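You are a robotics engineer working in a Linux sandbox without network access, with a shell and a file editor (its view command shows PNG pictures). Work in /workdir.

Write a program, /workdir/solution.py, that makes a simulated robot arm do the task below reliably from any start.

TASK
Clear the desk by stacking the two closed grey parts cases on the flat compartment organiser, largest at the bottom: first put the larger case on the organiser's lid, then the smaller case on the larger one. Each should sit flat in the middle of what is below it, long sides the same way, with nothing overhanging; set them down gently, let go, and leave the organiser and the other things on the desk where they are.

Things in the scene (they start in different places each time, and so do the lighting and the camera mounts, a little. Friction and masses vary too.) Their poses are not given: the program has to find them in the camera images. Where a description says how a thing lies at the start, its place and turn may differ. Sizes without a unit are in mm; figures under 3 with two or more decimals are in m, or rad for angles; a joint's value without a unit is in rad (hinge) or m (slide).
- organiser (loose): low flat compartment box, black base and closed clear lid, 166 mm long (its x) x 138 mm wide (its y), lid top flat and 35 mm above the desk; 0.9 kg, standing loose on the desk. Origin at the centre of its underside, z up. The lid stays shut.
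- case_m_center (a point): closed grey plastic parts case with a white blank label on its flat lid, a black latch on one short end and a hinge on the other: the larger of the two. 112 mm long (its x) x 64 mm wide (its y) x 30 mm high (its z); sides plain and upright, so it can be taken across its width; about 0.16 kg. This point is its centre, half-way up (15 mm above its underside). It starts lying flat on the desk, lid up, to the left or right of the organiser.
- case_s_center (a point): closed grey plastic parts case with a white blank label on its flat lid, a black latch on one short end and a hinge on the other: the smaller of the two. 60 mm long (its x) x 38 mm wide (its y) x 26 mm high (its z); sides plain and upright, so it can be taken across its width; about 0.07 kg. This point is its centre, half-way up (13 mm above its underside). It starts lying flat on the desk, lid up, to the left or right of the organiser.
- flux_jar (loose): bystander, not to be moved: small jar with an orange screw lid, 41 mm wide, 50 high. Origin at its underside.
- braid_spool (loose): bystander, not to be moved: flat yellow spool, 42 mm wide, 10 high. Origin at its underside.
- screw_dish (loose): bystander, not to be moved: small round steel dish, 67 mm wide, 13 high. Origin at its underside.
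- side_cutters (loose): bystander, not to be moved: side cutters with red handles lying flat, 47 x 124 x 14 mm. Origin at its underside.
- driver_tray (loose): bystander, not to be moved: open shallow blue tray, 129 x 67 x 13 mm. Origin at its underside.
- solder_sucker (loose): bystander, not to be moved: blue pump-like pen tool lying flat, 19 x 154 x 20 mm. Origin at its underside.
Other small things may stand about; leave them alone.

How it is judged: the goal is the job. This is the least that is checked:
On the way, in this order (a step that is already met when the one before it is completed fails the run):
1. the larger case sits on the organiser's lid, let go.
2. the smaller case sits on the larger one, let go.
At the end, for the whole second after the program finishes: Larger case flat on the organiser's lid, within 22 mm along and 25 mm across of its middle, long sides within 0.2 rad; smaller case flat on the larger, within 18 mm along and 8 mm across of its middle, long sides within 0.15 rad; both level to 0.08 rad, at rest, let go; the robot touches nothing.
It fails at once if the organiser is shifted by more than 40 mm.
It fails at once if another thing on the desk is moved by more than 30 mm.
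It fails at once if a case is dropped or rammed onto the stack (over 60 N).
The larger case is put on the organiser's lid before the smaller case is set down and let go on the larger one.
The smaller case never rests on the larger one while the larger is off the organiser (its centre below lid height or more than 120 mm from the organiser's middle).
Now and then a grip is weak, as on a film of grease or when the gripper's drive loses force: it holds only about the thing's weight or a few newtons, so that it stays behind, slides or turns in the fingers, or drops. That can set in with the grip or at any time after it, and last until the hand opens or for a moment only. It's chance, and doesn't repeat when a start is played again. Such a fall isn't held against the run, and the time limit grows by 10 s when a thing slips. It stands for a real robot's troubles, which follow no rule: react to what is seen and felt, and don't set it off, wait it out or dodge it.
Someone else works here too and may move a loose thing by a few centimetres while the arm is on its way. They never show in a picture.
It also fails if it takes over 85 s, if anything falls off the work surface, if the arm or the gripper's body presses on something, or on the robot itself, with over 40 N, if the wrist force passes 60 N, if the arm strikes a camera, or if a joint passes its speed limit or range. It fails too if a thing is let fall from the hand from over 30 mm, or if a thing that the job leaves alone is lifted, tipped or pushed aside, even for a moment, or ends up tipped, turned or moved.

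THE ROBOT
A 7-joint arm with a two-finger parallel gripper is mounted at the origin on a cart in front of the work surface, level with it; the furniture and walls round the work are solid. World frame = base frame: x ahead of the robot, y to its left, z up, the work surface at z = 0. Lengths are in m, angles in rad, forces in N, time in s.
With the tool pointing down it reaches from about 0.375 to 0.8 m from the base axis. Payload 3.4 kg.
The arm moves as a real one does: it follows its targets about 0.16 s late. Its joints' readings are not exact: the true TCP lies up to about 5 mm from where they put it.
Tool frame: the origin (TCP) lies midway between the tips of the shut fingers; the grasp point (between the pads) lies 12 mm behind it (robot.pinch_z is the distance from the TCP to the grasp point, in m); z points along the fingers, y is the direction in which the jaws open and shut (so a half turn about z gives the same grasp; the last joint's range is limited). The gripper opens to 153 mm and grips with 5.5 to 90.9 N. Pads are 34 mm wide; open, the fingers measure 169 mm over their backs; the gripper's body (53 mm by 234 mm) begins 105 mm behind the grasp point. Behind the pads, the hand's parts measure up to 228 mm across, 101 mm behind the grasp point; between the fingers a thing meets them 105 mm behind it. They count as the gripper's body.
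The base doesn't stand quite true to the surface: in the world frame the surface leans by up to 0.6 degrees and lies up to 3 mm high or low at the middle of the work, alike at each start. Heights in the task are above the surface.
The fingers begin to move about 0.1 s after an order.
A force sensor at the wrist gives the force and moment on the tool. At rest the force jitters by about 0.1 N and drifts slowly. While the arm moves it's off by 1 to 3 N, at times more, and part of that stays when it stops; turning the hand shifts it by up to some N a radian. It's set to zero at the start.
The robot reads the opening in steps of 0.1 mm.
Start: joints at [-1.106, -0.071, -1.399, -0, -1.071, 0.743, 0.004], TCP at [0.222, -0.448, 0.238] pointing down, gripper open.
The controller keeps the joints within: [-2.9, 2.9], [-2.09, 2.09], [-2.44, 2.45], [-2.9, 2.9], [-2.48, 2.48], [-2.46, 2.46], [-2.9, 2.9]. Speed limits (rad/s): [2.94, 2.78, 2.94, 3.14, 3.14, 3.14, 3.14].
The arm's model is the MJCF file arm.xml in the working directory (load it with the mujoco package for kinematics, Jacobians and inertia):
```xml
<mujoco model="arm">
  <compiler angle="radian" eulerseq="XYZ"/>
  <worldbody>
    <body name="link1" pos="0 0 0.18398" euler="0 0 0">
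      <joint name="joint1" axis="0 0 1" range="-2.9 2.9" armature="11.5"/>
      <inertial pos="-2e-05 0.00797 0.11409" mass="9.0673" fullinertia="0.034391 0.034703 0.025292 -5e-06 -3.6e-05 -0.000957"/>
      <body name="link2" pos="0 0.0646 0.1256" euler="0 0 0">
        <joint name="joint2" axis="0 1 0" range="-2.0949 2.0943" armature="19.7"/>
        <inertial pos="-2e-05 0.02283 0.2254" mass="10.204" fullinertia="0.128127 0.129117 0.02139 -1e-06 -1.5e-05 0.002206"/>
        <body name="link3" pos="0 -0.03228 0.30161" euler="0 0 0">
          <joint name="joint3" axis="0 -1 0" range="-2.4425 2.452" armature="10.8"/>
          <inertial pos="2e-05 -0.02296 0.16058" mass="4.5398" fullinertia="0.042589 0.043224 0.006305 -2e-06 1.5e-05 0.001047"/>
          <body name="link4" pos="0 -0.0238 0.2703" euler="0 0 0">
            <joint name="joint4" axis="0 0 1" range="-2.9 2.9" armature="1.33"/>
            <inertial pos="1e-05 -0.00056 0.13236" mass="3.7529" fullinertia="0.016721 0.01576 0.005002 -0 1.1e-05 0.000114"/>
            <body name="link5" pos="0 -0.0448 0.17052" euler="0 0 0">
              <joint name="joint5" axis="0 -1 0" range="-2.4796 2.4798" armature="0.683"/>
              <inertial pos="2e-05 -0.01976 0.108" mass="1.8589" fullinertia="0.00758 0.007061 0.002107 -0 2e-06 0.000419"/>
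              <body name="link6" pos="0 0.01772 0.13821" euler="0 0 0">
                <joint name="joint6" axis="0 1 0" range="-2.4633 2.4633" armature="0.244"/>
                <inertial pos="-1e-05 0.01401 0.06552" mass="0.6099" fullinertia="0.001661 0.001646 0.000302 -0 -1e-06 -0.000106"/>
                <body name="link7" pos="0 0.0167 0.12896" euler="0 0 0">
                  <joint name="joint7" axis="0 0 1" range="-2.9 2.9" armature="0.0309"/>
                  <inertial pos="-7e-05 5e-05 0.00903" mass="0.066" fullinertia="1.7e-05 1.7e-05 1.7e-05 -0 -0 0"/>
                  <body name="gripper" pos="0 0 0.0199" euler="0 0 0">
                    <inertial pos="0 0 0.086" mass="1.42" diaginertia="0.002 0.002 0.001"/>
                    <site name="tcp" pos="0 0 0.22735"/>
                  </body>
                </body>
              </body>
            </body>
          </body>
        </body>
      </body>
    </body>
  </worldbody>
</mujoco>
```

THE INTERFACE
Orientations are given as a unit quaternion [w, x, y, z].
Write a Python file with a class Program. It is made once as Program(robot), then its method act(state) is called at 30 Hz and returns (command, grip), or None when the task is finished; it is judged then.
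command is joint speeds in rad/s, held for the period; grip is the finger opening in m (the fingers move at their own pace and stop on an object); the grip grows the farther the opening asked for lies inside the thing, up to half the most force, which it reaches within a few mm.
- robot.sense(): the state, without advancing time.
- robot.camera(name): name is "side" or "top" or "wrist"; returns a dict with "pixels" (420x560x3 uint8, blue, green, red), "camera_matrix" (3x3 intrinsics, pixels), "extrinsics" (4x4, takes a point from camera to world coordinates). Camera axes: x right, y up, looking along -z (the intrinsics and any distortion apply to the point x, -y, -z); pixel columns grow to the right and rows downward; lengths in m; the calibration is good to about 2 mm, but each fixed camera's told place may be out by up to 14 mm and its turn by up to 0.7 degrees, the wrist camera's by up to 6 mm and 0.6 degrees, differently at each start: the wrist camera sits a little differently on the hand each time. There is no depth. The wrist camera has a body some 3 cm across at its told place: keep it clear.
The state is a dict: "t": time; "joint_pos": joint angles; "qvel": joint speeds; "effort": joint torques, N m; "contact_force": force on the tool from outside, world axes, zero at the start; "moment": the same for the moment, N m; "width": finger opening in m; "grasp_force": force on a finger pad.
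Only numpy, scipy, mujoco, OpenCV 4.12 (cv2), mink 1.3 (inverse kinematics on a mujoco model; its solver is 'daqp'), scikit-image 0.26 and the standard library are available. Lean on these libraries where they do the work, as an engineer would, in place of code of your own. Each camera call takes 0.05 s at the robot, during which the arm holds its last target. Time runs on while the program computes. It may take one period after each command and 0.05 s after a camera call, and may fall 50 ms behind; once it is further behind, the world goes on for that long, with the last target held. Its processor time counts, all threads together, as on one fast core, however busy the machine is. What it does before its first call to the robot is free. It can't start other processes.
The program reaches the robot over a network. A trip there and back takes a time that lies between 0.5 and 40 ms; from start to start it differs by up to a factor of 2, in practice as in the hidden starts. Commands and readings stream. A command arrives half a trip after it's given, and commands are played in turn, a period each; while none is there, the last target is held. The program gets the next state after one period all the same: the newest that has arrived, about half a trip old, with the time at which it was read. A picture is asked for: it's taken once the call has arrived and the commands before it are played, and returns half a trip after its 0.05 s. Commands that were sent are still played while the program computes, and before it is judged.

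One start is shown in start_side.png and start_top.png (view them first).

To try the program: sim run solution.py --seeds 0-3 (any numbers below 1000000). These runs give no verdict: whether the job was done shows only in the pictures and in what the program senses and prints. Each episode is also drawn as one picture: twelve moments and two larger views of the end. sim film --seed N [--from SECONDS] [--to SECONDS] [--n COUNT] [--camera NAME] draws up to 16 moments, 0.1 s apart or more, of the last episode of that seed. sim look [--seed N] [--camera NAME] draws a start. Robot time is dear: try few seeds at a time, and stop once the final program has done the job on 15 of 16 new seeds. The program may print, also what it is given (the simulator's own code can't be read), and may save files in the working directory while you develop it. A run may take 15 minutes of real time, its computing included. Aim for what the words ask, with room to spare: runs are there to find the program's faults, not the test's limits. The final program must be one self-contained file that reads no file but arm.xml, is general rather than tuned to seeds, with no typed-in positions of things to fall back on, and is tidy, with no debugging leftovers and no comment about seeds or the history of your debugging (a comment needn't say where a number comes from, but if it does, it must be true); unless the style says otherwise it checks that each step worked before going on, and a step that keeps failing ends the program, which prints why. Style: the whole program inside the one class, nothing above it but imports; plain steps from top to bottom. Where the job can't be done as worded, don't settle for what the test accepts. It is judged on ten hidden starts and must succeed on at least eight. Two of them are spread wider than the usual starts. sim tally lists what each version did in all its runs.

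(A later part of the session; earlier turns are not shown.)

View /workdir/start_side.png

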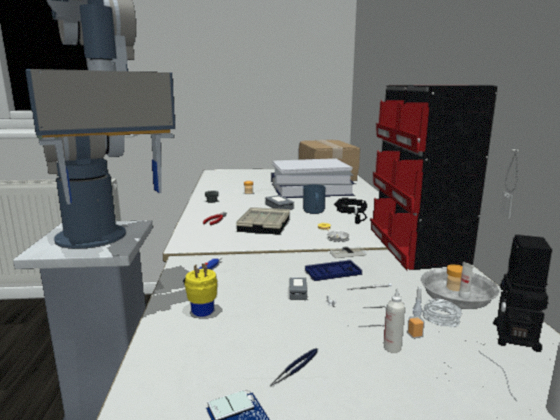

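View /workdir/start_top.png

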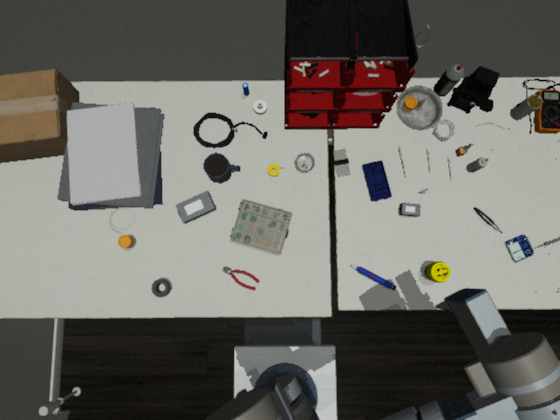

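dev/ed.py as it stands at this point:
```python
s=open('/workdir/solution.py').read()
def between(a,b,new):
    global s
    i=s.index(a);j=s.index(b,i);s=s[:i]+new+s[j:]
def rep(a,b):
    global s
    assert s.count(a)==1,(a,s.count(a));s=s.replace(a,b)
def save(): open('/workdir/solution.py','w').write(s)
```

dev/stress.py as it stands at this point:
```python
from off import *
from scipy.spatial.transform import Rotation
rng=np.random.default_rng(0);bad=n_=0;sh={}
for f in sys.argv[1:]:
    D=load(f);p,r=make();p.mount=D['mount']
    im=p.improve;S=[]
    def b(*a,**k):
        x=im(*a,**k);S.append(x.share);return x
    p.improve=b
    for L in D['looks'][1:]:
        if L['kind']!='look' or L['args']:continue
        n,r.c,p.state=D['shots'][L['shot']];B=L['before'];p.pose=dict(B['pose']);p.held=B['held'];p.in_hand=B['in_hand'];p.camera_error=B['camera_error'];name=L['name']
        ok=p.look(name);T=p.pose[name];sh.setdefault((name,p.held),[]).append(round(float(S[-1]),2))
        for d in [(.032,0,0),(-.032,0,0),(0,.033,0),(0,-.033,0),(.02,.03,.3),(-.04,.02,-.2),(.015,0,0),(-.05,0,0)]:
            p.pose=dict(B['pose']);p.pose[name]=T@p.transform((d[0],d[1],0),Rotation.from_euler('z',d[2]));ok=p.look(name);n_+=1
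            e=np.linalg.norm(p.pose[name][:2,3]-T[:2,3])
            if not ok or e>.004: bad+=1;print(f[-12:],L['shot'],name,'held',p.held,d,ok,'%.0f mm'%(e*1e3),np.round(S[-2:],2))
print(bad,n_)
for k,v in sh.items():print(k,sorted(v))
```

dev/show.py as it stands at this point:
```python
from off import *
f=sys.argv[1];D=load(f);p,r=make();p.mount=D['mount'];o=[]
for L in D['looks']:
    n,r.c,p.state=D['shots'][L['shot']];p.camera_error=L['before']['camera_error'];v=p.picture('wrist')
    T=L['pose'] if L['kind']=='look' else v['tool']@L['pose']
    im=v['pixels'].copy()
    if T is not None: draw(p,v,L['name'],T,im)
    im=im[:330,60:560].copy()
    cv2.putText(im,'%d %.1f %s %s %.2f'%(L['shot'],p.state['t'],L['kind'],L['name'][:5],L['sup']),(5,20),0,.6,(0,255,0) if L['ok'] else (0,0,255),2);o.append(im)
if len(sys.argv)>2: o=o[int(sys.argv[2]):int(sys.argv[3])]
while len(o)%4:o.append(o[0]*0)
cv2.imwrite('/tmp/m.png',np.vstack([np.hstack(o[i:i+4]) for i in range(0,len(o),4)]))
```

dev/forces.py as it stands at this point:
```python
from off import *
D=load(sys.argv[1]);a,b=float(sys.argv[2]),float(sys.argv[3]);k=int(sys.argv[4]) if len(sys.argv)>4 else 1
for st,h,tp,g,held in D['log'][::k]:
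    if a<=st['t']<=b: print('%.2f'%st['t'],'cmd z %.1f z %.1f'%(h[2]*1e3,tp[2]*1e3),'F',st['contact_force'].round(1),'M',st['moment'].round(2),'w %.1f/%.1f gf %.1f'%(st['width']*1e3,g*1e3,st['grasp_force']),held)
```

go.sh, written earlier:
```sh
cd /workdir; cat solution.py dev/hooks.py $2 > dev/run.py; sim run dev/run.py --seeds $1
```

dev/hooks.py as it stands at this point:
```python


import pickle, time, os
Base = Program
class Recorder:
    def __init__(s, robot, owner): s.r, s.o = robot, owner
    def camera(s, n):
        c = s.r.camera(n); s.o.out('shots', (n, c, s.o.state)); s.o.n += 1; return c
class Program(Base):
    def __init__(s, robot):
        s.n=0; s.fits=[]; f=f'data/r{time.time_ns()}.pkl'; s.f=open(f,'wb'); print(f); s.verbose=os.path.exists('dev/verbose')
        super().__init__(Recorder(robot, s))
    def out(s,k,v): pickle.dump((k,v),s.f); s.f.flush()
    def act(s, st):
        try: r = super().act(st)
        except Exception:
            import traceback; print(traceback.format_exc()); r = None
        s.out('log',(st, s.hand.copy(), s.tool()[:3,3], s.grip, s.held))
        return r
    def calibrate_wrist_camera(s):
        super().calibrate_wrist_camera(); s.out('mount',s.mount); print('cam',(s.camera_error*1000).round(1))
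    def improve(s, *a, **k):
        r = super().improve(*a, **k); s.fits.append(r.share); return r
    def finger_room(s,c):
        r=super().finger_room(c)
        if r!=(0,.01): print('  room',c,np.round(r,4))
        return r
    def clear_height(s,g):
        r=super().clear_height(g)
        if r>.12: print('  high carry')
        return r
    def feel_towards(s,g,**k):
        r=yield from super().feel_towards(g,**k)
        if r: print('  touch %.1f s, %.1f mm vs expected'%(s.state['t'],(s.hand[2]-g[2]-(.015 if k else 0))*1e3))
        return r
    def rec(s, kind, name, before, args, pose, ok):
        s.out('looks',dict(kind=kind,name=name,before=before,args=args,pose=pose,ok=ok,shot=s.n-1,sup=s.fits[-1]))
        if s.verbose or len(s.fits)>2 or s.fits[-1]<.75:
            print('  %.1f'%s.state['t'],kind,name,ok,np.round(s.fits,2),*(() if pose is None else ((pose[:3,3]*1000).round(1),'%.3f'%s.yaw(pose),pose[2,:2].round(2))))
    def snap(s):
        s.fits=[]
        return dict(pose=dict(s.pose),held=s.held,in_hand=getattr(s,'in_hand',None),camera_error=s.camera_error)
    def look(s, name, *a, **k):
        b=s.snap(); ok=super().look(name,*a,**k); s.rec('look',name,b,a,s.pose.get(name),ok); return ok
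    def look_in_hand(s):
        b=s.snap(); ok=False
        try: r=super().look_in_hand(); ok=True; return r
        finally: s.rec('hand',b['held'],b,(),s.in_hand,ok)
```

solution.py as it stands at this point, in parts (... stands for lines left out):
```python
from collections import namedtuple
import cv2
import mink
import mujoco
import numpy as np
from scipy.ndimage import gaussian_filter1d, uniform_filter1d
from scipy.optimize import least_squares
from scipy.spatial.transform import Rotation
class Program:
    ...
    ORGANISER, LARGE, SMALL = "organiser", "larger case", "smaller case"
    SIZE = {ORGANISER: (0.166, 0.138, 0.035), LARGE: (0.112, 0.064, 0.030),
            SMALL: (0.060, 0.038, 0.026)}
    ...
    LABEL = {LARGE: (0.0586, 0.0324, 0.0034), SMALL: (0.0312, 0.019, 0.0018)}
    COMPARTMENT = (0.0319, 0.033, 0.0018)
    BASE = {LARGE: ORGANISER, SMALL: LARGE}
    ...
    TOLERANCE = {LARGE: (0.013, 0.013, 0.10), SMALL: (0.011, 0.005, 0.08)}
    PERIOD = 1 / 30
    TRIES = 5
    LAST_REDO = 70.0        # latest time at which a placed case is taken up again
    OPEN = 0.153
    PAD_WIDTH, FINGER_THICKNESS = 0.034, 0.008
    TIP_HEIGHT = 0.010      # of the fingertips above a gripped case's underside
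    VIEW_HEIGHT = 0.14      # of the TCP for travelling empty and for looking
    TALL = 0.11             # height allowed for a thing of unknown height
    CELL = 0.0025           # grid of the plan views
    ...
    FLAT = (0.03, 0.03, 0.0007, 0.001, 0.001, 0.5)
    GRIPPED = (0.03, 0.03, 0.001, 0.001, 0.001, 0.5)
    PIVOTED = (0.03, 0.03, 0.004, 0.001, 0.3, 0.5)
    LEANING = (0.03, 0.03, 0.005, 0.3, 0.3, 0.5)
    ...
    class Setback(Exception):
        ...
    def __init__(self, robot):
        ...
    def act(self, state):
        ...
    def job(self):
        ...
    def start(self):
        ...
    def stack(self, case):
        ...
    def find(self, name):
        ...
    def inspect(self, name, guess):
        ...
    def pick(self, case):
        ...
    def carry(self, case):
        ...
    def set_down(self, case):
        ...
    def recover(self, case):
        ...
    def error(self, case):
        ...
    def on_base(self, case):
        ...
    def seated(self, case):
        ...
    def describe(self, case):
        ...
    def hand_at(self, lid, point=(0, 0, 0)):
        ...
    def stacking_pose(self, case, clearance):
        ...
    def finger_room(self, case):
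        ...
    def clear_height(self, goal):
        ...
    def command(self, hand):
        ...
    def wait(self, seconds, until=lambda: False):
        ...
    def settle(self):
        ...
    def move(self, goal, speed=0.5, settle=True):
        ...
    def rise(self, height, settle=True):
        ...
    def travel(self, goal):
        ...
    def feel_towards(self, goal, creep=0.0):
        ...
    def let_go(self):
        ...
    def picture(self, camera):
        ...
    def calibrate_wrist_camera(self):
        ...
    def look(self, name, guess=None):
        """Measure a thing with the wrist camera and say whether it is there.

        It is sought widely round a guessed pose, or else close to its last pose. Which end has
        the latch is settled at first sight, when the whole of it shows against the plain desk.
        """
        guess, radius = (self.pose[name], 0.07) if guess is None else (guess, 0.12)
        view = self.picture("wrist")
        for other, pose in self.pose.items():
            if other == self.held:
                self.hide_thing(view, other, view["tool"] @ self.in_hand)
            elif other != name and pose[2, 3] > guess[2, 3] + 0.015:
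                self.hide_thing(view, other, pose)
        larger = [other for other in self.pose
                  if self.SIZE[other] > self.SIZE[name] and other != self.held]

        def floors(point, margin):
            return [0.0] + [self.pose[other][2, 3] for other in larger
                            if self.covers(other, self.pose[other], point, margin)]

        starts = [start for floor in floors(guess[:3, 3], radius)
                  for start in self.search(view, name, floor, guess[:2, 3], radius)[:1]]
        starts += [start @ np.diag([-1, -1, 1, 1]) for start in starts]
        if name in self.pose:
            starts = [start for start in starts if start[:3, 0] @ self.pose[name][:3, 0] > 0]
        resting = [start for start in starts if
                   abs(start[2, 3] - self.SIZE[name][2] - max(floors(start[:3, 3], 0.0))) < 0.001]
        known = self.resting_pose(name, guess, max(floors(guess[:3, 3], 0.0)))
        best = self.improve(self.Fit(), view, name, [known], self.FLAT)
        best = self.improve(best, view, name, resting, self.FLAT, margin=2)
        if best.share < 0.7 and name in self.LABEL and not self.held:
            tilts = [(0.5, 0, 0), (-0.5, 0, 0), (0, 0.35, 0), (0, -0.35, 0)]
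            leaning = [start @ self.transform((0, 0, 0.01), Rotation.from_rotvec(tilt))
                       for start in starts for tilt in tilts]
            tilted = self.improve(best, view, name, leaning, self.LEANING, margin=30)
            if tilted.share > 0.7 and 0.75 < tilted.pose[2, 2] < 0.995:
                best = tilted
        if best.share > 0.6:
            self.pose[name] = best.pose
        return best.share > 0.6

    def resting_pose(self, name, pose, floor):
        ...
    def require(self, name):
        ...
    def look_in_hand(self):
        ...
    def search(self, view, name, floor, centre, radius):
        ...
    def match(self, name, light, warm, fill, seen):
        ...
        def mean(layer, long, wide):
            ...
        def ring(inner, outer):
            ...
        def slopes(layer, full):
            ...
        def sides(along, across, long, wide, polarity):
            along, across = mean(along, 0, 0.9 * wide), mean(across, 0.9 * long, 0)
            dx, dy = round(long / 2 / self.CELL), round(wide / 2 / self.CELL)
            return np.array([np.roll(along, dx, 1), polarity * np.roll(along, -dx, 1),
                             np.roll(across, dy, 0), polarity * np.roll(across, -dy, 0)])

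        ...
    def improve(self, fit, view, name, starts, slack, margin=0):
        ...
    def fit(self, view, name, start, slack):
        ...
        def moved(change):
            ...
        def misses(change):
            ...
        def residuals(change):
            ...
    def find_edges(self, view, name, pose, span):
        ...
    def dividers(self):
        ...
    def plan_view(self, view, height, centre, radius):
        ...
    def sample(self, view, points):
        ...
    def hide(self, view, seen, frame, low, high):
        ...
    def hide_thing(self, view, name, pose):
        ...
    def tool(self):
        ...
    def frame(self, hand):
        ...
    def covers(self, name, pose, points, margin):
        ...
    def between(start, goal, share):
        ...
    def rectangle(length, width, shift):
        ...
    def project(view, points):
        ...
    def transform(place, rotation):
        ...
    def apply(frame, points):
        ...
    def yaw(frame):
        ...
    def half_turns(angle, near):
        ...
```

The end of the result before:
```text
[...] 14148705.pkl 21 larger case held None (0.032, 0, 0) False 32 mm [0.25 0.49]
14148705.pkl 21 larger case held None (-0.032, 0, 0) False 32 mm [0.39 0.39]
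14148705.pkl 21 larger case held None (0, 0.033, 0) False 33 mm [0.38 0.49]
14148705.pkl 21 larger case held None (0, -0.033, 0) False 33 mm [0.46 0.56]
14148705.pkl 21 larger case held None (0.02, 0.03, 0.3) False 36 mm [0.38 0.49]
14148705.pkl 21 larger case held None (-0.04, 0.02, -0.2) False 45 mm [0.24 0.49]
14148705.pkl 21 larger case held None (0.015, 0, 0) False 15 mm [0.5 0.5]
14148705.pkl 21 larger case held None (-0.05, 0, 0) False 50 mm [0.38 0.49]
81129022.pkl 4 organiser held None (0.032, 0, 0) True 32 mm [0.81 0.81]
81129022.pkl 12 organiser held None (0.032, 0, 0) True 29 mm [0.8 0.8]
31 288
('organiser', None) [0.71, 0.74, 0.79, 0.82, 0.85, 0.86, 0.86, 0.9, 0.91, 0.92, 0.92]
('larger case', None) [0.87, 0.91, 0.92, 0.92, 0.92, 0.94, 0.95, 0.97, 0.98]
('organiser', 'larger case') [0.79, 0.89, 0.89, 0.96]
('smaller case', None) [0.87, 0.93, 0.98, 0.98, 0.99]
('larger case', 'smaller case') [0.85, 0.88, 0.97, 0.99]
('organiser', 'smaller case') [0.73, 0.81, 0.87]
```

```bash
cd /workdir; python - <<'E'
import sys; sys.path.insert(0,'dev')
from ed import *
between("        known = self.resting_pose","        if best.share < 0.7 and name",'''        best = self.improve(self.Fit(), view, name, resting, self.FLAT)
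        if best.share < 0.7:
            known = self.resting_pose(name, guess, max(floors(guess[:3, 3], 0.0)))
            best = self.improve(best, view, name, [known], self.FLAT)
''')
rep("""        starts = [start for floor in floors(guess[:3, 3], radius)
                  for start in self.search(view, name, floor, guess[:2, 3], radius)[:1]]""","""        # The organiser's grid repeats, so only its likeliest place is safe to start from.
        count = 1 if name == self.ORGANISER else 2
        starts = [start for floor in floors(guess[:3, 3], radius)
                  for start in self.search(view, name, floor, guess[:2, 3], radius)[:count]]""")
rep("for start in starts for tilt in tilts]\n            tilted","for start in starts[:4] for tilt in tilts]\n            tilted")
rep("for start in starts[:4] for tilt in tilts]\n            tilted","for start in starts for tilt in tilts]\n            tilted")
rep('''            along, across = mean(along, 0, 0.9 * wide), mean(across, 0.9 * long, 0)
''','''            along = mean(along, 0, 0.9 * wide) + 0.4 * mean(1 - seen, 0, 0.9 * wide) * 0
            across = mean(across, 0.9 * long, 0)
''')
rep('''            along = mean(along, 0, 0.9 * wide) + 0.4 * mean(1 - seen, 0, 0.9 * wide) * 0
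            across = mean(across, 0.9 * long, 0)
''','''            along, across = mean(along, 0, 0.9 * wide), mean(across, 0.9 * long, 0)
''')
save()
E
python dev/stress.py data/r17992195* data/r1799218* | grep -v "larger case held None"; sed -i 's/len(s.fits)>2/len(s.fits)>1/' dev/hooks.py; bash dev/go.sh 20,48,99,109
```

```text
48015779.pkl 19 larger case held smaller case (0.032, 0, 0) False 32 mm [0.32 0.33]
48015779.pkl 19 larger case held smaller case (-0.032, 0, 0) False 32 mm [0.43 0.5 ]
48015779.pkl 19 larger case held smaller case (0, 0.033, 0) False 33 mm [0.35 0.35]
48015779.pkl 19 larger case held smaller case (0, -0.033, 0) False 33 mm [0.44 0.44]
48015779.pkl 19 larger case held smaller case (0.02, 0.03, 0.3) False 36 mm [0.33 0.22]
48015779.pkl 19 larger case held smaller case (-0.04, 0.02, -0.2) False 45 mm [0.43 0.43]
48015779.pkl 19 larger case held smaller case (0.015, 0, 0) False 15 mm [0.44 0.35]
28 288
('organiser', None) [0.71, 0.74, 0.79, 0.82, 0.85, 0.86, 0.87, 0.89, 0.92, 0.92, 0.92]
('larger case', None) [0.87, 0.9, 0.92, 0.92, 0.92, 0.94, 0.95, 0.97, 0.98]
('organiser', 'larger case') [0.79, 0.89, 0.89, 0.96]
('smaller case', None) [0.86, 0.93, 0.98, 0.98, 0.99]
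('larger case', 'smaller case') [0.85, 0.88, 0.97, 0.99]
('organiser', 'smaller case') [0.73, 0.81, 0.87]
seed 20: ran (46.0 s, 2.22 s of it while the program computed)
  peaks (forces smoothed over 0.04 s; joint_speed as a share of its limit): {'wrist_N': 13.77, 'joint_speed': 0.35}; upsets: ['case_m was moved 26 mm at 4.3 s']
  printed:
    data/r1799219757254770767.pkl
    cam [-0.   0.6  1.1]
      high carry
      touch 17.2 s, 3.9 mm vs expected
    19.5 s: the larger case lies -0.0 mm along, 0.4 mm across and -0.002 rad from the middle of the organiser
    27.4 s: the smaller case slipped out of the fingers
      high carry
      touch 42.2 s, 0.3 mm vs expected
    44.4 s: the smaller case lies 0.7 mm along, -0.1 mm across and -0.006 rad from the middle of the larger case
    Both cases are stacked.
seed 48: ran (56.64 s, 3.57 s of it while the program computed)
  peaks (forces smoothed over 0.04 s; joint_speed as a share of its limit): {'wrist_N': 13.63, 'joint_speed': 0.76}; upsets: ['case_m was moved 16 mm at 2.8 s']
  printed:
    data/r1799219757243317828.pkl
    cam [ 6.5 -2.8 -3.9]
      10.9 hand larger case True [0.59 0.59] [ -1.7  -0.2 -21.1] -3.140 [-0.  0.]
      high carry
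      13.8 hand larger case True [0.63 0.99] [  4.3  -0.4 -18.1] 3.121 [-0.28 -0.  ]
      touch 16.4 s, 13.9 mm vs expected
    18.5 s: the larger case lies -8.9 mm along, 0.9 mm across and -0.031 rad from the middle of the organiser
    26.3 s: the smaller case slipped out of the fingers
      high carry
      touch 41.5 s, -2.0 mm vs expected
      43.6 look larger case True [0.49 0.49 0.91] [606.1  41.1  78.1] 0.139 [ 0.1  -0.15]
    43.6 s: the smaller case lies -3.6 mm along, -2.6 mm across and 0.007 rad from the middle of the larger case
      room smaller case [0.0043 0.01  ]
      50.3 look organiser True [0.63 0.63] [605.5  42.1  36.1] 0.161 [ 0. -0.]
      touch 52.7 s, 9.9 mm vs expected
      54.7 look larger case False [0.47 0.47 0.47] [598.3  39.5  67. ] 0.134 [0. 0.]
    54.7 s: the smaller case lies -0.6 mm along, -0.7 mm across and 0.003 rad from the middle of the larger case
    Both cases are stacked.
seed 99: ran (37.64 s, 2.08 s of it while the program computed)
  peaks (forces smoothed over 0.04 s; joint_speed as a share of its limit): {'wrist_N': 12.79, 'joint_speed': 0.65}; upsets: ['case_m was moved 22 mm at 2.5 s']
  printed:
    data/r1799219757195054040.pkl
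    cam [ 0.5  3.  -1.7]
      touch 16.5 s, 2.5 mm vs expected
    18.7 s: the larger case lies -1.2 mm along, 0.5 mm across and -0.004 rad from the middle of the organiser
      touch 34.0 s, -0.6 mm vs expected
      36.0 look larger case True [0.39 0.94] [544.7  64.   65.4] 1.888 [ 0. -0.]
    36.0 s: the smaller case lies 0.3 mm along, -0.3 mm across and 0.016 rad from the middle of the larger case
    Both cases are stacked.
seed 109: ran (38.38 s, 2.06 s of it while the program computed)
  peaks (forces smoothed over 0.04 s; joint_speed as a share of its limit): {'wrist_N': 14.22, 'joint_speed': 0.59}
  printed:
    data/r1799219756905023218.pkl
    cam [ 2.2  6.6 -0.3]
      room larger case [0.    0.007]
      high carry
      touch 17.0 s, 3.2 mm vs expected
    19.3 s: the larger case lies 1.0 mm along, 0.6 mm across and -0.018 rad from the middle of the organiser
      touch 34.6 s, -1.8 mm vs expected
    36.8 s: the smaller case lies -0.3 mm along, -0.4 mm across and -0.010 rad from the middle of the larger case
    Both cases are stacked.
seed 20 drawn, picture: /workdir/pics/film_16_20.png
seed 48 drawn, picture: /workdir/pics/film_16_48.png
seed 99 drawn, picture: /workdir/pics/film_16_99.png
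seed 109 drawn, picture: /workdir/pics/film_16_109.png
4 run
```

```bash
cd /workdir; python dev/show.py data/r1799219757243317828.pkl 2 30; python dev/forces.py data/r1799219757243317828.pkl 10 17 4
```

View /tmp/m.png

View /workdir/pics/film_16_48.png

```text
10.03 cmd z 10.8 z 10.9 F [-0.2 -0.  -0.2] M [-0.01 -0.03 -0.  ] w 63.9/56.0 gf 45.4 None
10.17 cmd z 12.5 z 10.9 F [-0.2 -0.  -0.2] M [ 0.01 -0.02  0.  ] w 63.9/56.0 gf 45.4 larger case
10.30 cmd z 23.9 z 11.1 F [ 0.1 -0.2 -2. ] M [ 0.04 -0.04  0.  ] w 63.9/56.0 gf 45.4 larger case
10.43 cmd z 37.1 z 17.2 F [-1.3 -0.7 -3.5] M [ 0.01  0.03 -0.01] w 63.9/56.0 gf 45.4 larger case
10.57 cmd z 40.8 z 32.5 F [-1.  -0.4 -1.8] M [ 0.02 -0.01  0.01] w 63.9/56.0 gf 45.4 larger case
10.70 cmd z 40.8 z 42.5 F [ 0.6 -0.3 -0.9] M [ 0.04 -0.04 -0.  ] w 63.9/56.0 gf 45.4 larger case
10.83 cmd z 40.8 z 42.2 F [-0.2  0.  -1.5] M [0.01 0.   0.  ] w 63.9/56.0 gf 45.4 larger case
11.26 cmd z 41.1 z 40.8 F [ 0.   0.  -1.7] M [ 0.02 -0.01 -0.01] w 63.9/56.0 gf 45.4 larger case
11.39 cmd z 48.5 z 40.8 F [ 0.3  0.1 -1.7] M [ 0.03 -0.02 -0.01] w 63.9/56.0 gf 45.4 larger case
11.53 cmd z 67.9 z 43.6 F [ 1.   0.9 -3. ] M [ 0.02 -0.    0.01] w 63.9/56.0 gf 45.4 larger case
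11.66 cmd z 94.9 z 58.3 F [ 0.1  0.1 -3.1] M [ 0.03 -0.   -0.  ] w 63.9/56.0 gf 45.4 larger case
11.79 cmd z 120.8 z 84.8 F [-0.9 -1.2 -4.2] M [ 0.02 -0.02 -0.01] w 63.9/56.0 gf 45.4 larger case
11.93 cmd z 137.2 z 113.0 F [-0.1 -1.5 -1.9] M [ 0.01 -0.   -0.  ] w 63.9/56.0 gf 45.4 larger case
12.06 cmd z 142.0 z 134.9 F [-0.1 -0.9 -0.8] M [ 0.02 -0.   -0.  ] w 63.9/56.0 gf 45.4 larger case
12.19 cmd z 142.0 z 143.8 F [ 0.2  0.3 -1. ] M [ 0.03 -0.03 -0.01] w 63.9/56.0 gf 45.4 larger case
12.32 cmd z 142.0 z 141.9 F [-0.1 -0.1 -1.9] M [ 0.06 -0.03 -0.  ] w 63.9/56.0 gf 45.4 larger case
12.46 cmd z 142.0 z 140.0 F [-0.1  1.2 -2.5] M [ 0.14 -0.04  0.  ] w 63.9/56.0 gf 45.4 larger case
12.59 cmd z 142.0 z 140.3 F [ 0.9  2.6 -2.5] M [ 0.14 -0.05 -0.01] w 63.9/56.0 gf 45.4 larger case
12.72 cmd z 142.0 z 140.5 F [ 0.9  2.1 -1.8] M [ 0.12 -0.06 -0.01] w 63.9/56.0 gf 45.4 larger case
12.86 cmd z 142.0 z 140.4 F [ 0.4  1.7 -2.9] M [ 0.04 -0.06  0.  ] w 63.9/56.0 gf 45.4 larger case
12.99 cmd z 142.0 z 140.4 F [ 0.5  0.5 -1.9] M [-0.01 -0.03 -0.  ] w 63.9/56.0 gf 45.4 larger case
13.12 cmd z 142.0 z 140.4 F [ 1.6 -0.5  0.7] M [-0.08  0.    0.  ] w 63.9/56.0 gf 45.4 larger case
13.26 cmd z 142.0 z 140.5 F [-1.6 -0.8 -2.1] M [-0.09  0.02  0.  ] w 63.9/56.0 gf 45.4 larger case
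13.39 cmd z 142.0 z 140.7 F [ 0.1 -1.9 -1. ] M [-0.09  0.03 -0.  ] w 63.9/56.0 gf 45.4 larger case
13.53 cmd z 142.0 z 140.7 F [-1.6 -1.  -1.7] M [-0.07  0.04  0.01] w 63.9/56.0 gf 45.4 larger case
13.66 cmd z 142.0 z 141.3 F [ 0.1  0.4 -1.6] M [ 0.03 -0.02 -0.  ] w 63.9/56.0 gf 45.4 larger case
13.79 cmd z 142.0 z 141.8 F [ 0.2 -0.1 -1.7] M [ 0.01 -0.02  0.  ] w 63.9/56.0 gf 45.4 larger case
14.21 cmd z 142.0 z 142.0 F [-0.7  0.2 -1.8] M [ 0.01  0.04 -0.  ] w 63.9/56.0 gf 45.4 larger case
14.34 cmd z 142.0 z 142.0 F [-1.9  0.4 -1.3] M [-0.01  0.1   0.  ] w 63.9/56.0 gf 45.4 larger case
14.47 cmd z 142.0 z 143.3 F [-4.1 -1.3 -0.3] M [0.01 0.07 0.  ] w 63.9/56.0 gf 45.4 larger case
14.61 cmd z 142.0 z 144.5 F [ 1.4  1.  -0.8] M [ 0.08 -0.5  -0.01] w 63.9/56.0 gf 45.4 larger case
14.74 cmd z 139.1 z 142.0 F [ 3.1  1.1 -3. ] M [ 0.12 -0.76  0.01] w 63.9/56.0 gf 45.4 larger case
14.88 cmd z 125.1 z 139.6 F [ 0.   1.2 -0.7] M [ 0.09 -0.48  0.01] w 63.9/56.0 gf 45.4 larger case
15.01 cmd z 102.6 z 131.1 F [-1.4 -0.4 -0.7] M [ 0.08 -0.4   0.  ] w 63.9/56.0 gf 45.4 larger case
15.14 cmd z 81.4 z 112.5 F [-0.8 -0.8 -2.4] M [ 0.09 -0.51 -0.01] w 63.9/56.0 gf 45.4 larger case
15.28 cmd z 70.4 z 90.7 F [ 0.4  1.3 -1. ] M [ 0.09 -0.52  0.01] w 63.9/56.0 gf 45.4 larger case
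15.41 cmd z 69.1 z 74.7 F [-0.4  0.6 -3.4] M [ 0.09 -0.53 -0.  ] w 63.9/56.0 gf 45.4 larger case
15.54 cmd z 69.1 z 70.1 F [-0.   0.4 -1.8] M [ 0.1  -0.53  0.  ] w 63.9/56.0 gf 45.4 larger case
15.68 cmd z 69.1 z 70.4 F [ 0.1  0.1 -1.6] M [ 0.09 -0.51  0.  ] w 63.9/56.0 gf 45.4 larger case
15.81 cmd z 66.9 z 70.3 F [-0.1  0.2 -1.4] M [ 0.09 -0.49  0.01] w 63.9/56.0 gf 45.4 larger case
15.94 cmd z 64.0 z 69.1 F [-0.1  0.5 -1.9] M [ 0.08 -0.51  0.  ] w 63.9/56.0 gf 45.4 larger case
16.07 cmd z 61.0 z 65.7 F [-0.1  0.1 -2. ] M [ 0.1  -0.5   0.01] w 63.9/56.0 gf 45.4 larger case
16.21 cmd z 58.1 z 62.3 F [-0.3  0.5 -2.3] M [ 0.1  -0.51  0.  ] w 63.9/56.0 gf 45.4 larger case
16.34 cmd z 61.0 z 60.4 F [-3.1 -0.6 14.2] M [-0.2   0.52 -0.01] w 63.9/56.0 gf 45.4 larger case
16.48 cmd z 61.0 z 60.5 F [-2.9 -0.9  6.2] M [-0.14  0.33  0.01] w 63.9/77.9 gf 45.4 None
16.61 cmd z 61.0 z 60.5 F [ 0.4  0.  -0.3] M [ 0.07 -0.43 -0.  ] w 71.2/77.9 gf 0.0 None
16.74 cmd z 62.5 z 60.5 F [-0.1  0.2 -0.2] M [ 0.08 -0.41  0.  ] w 77.5/77.9 gf 0.0 None
16.88 cmd z 73.9 z 61.5 F [-0.  -0.4 -0.9] M [ 0.08 -0.42  0.01] w 77.8/77.9 gf 0.0 None
```

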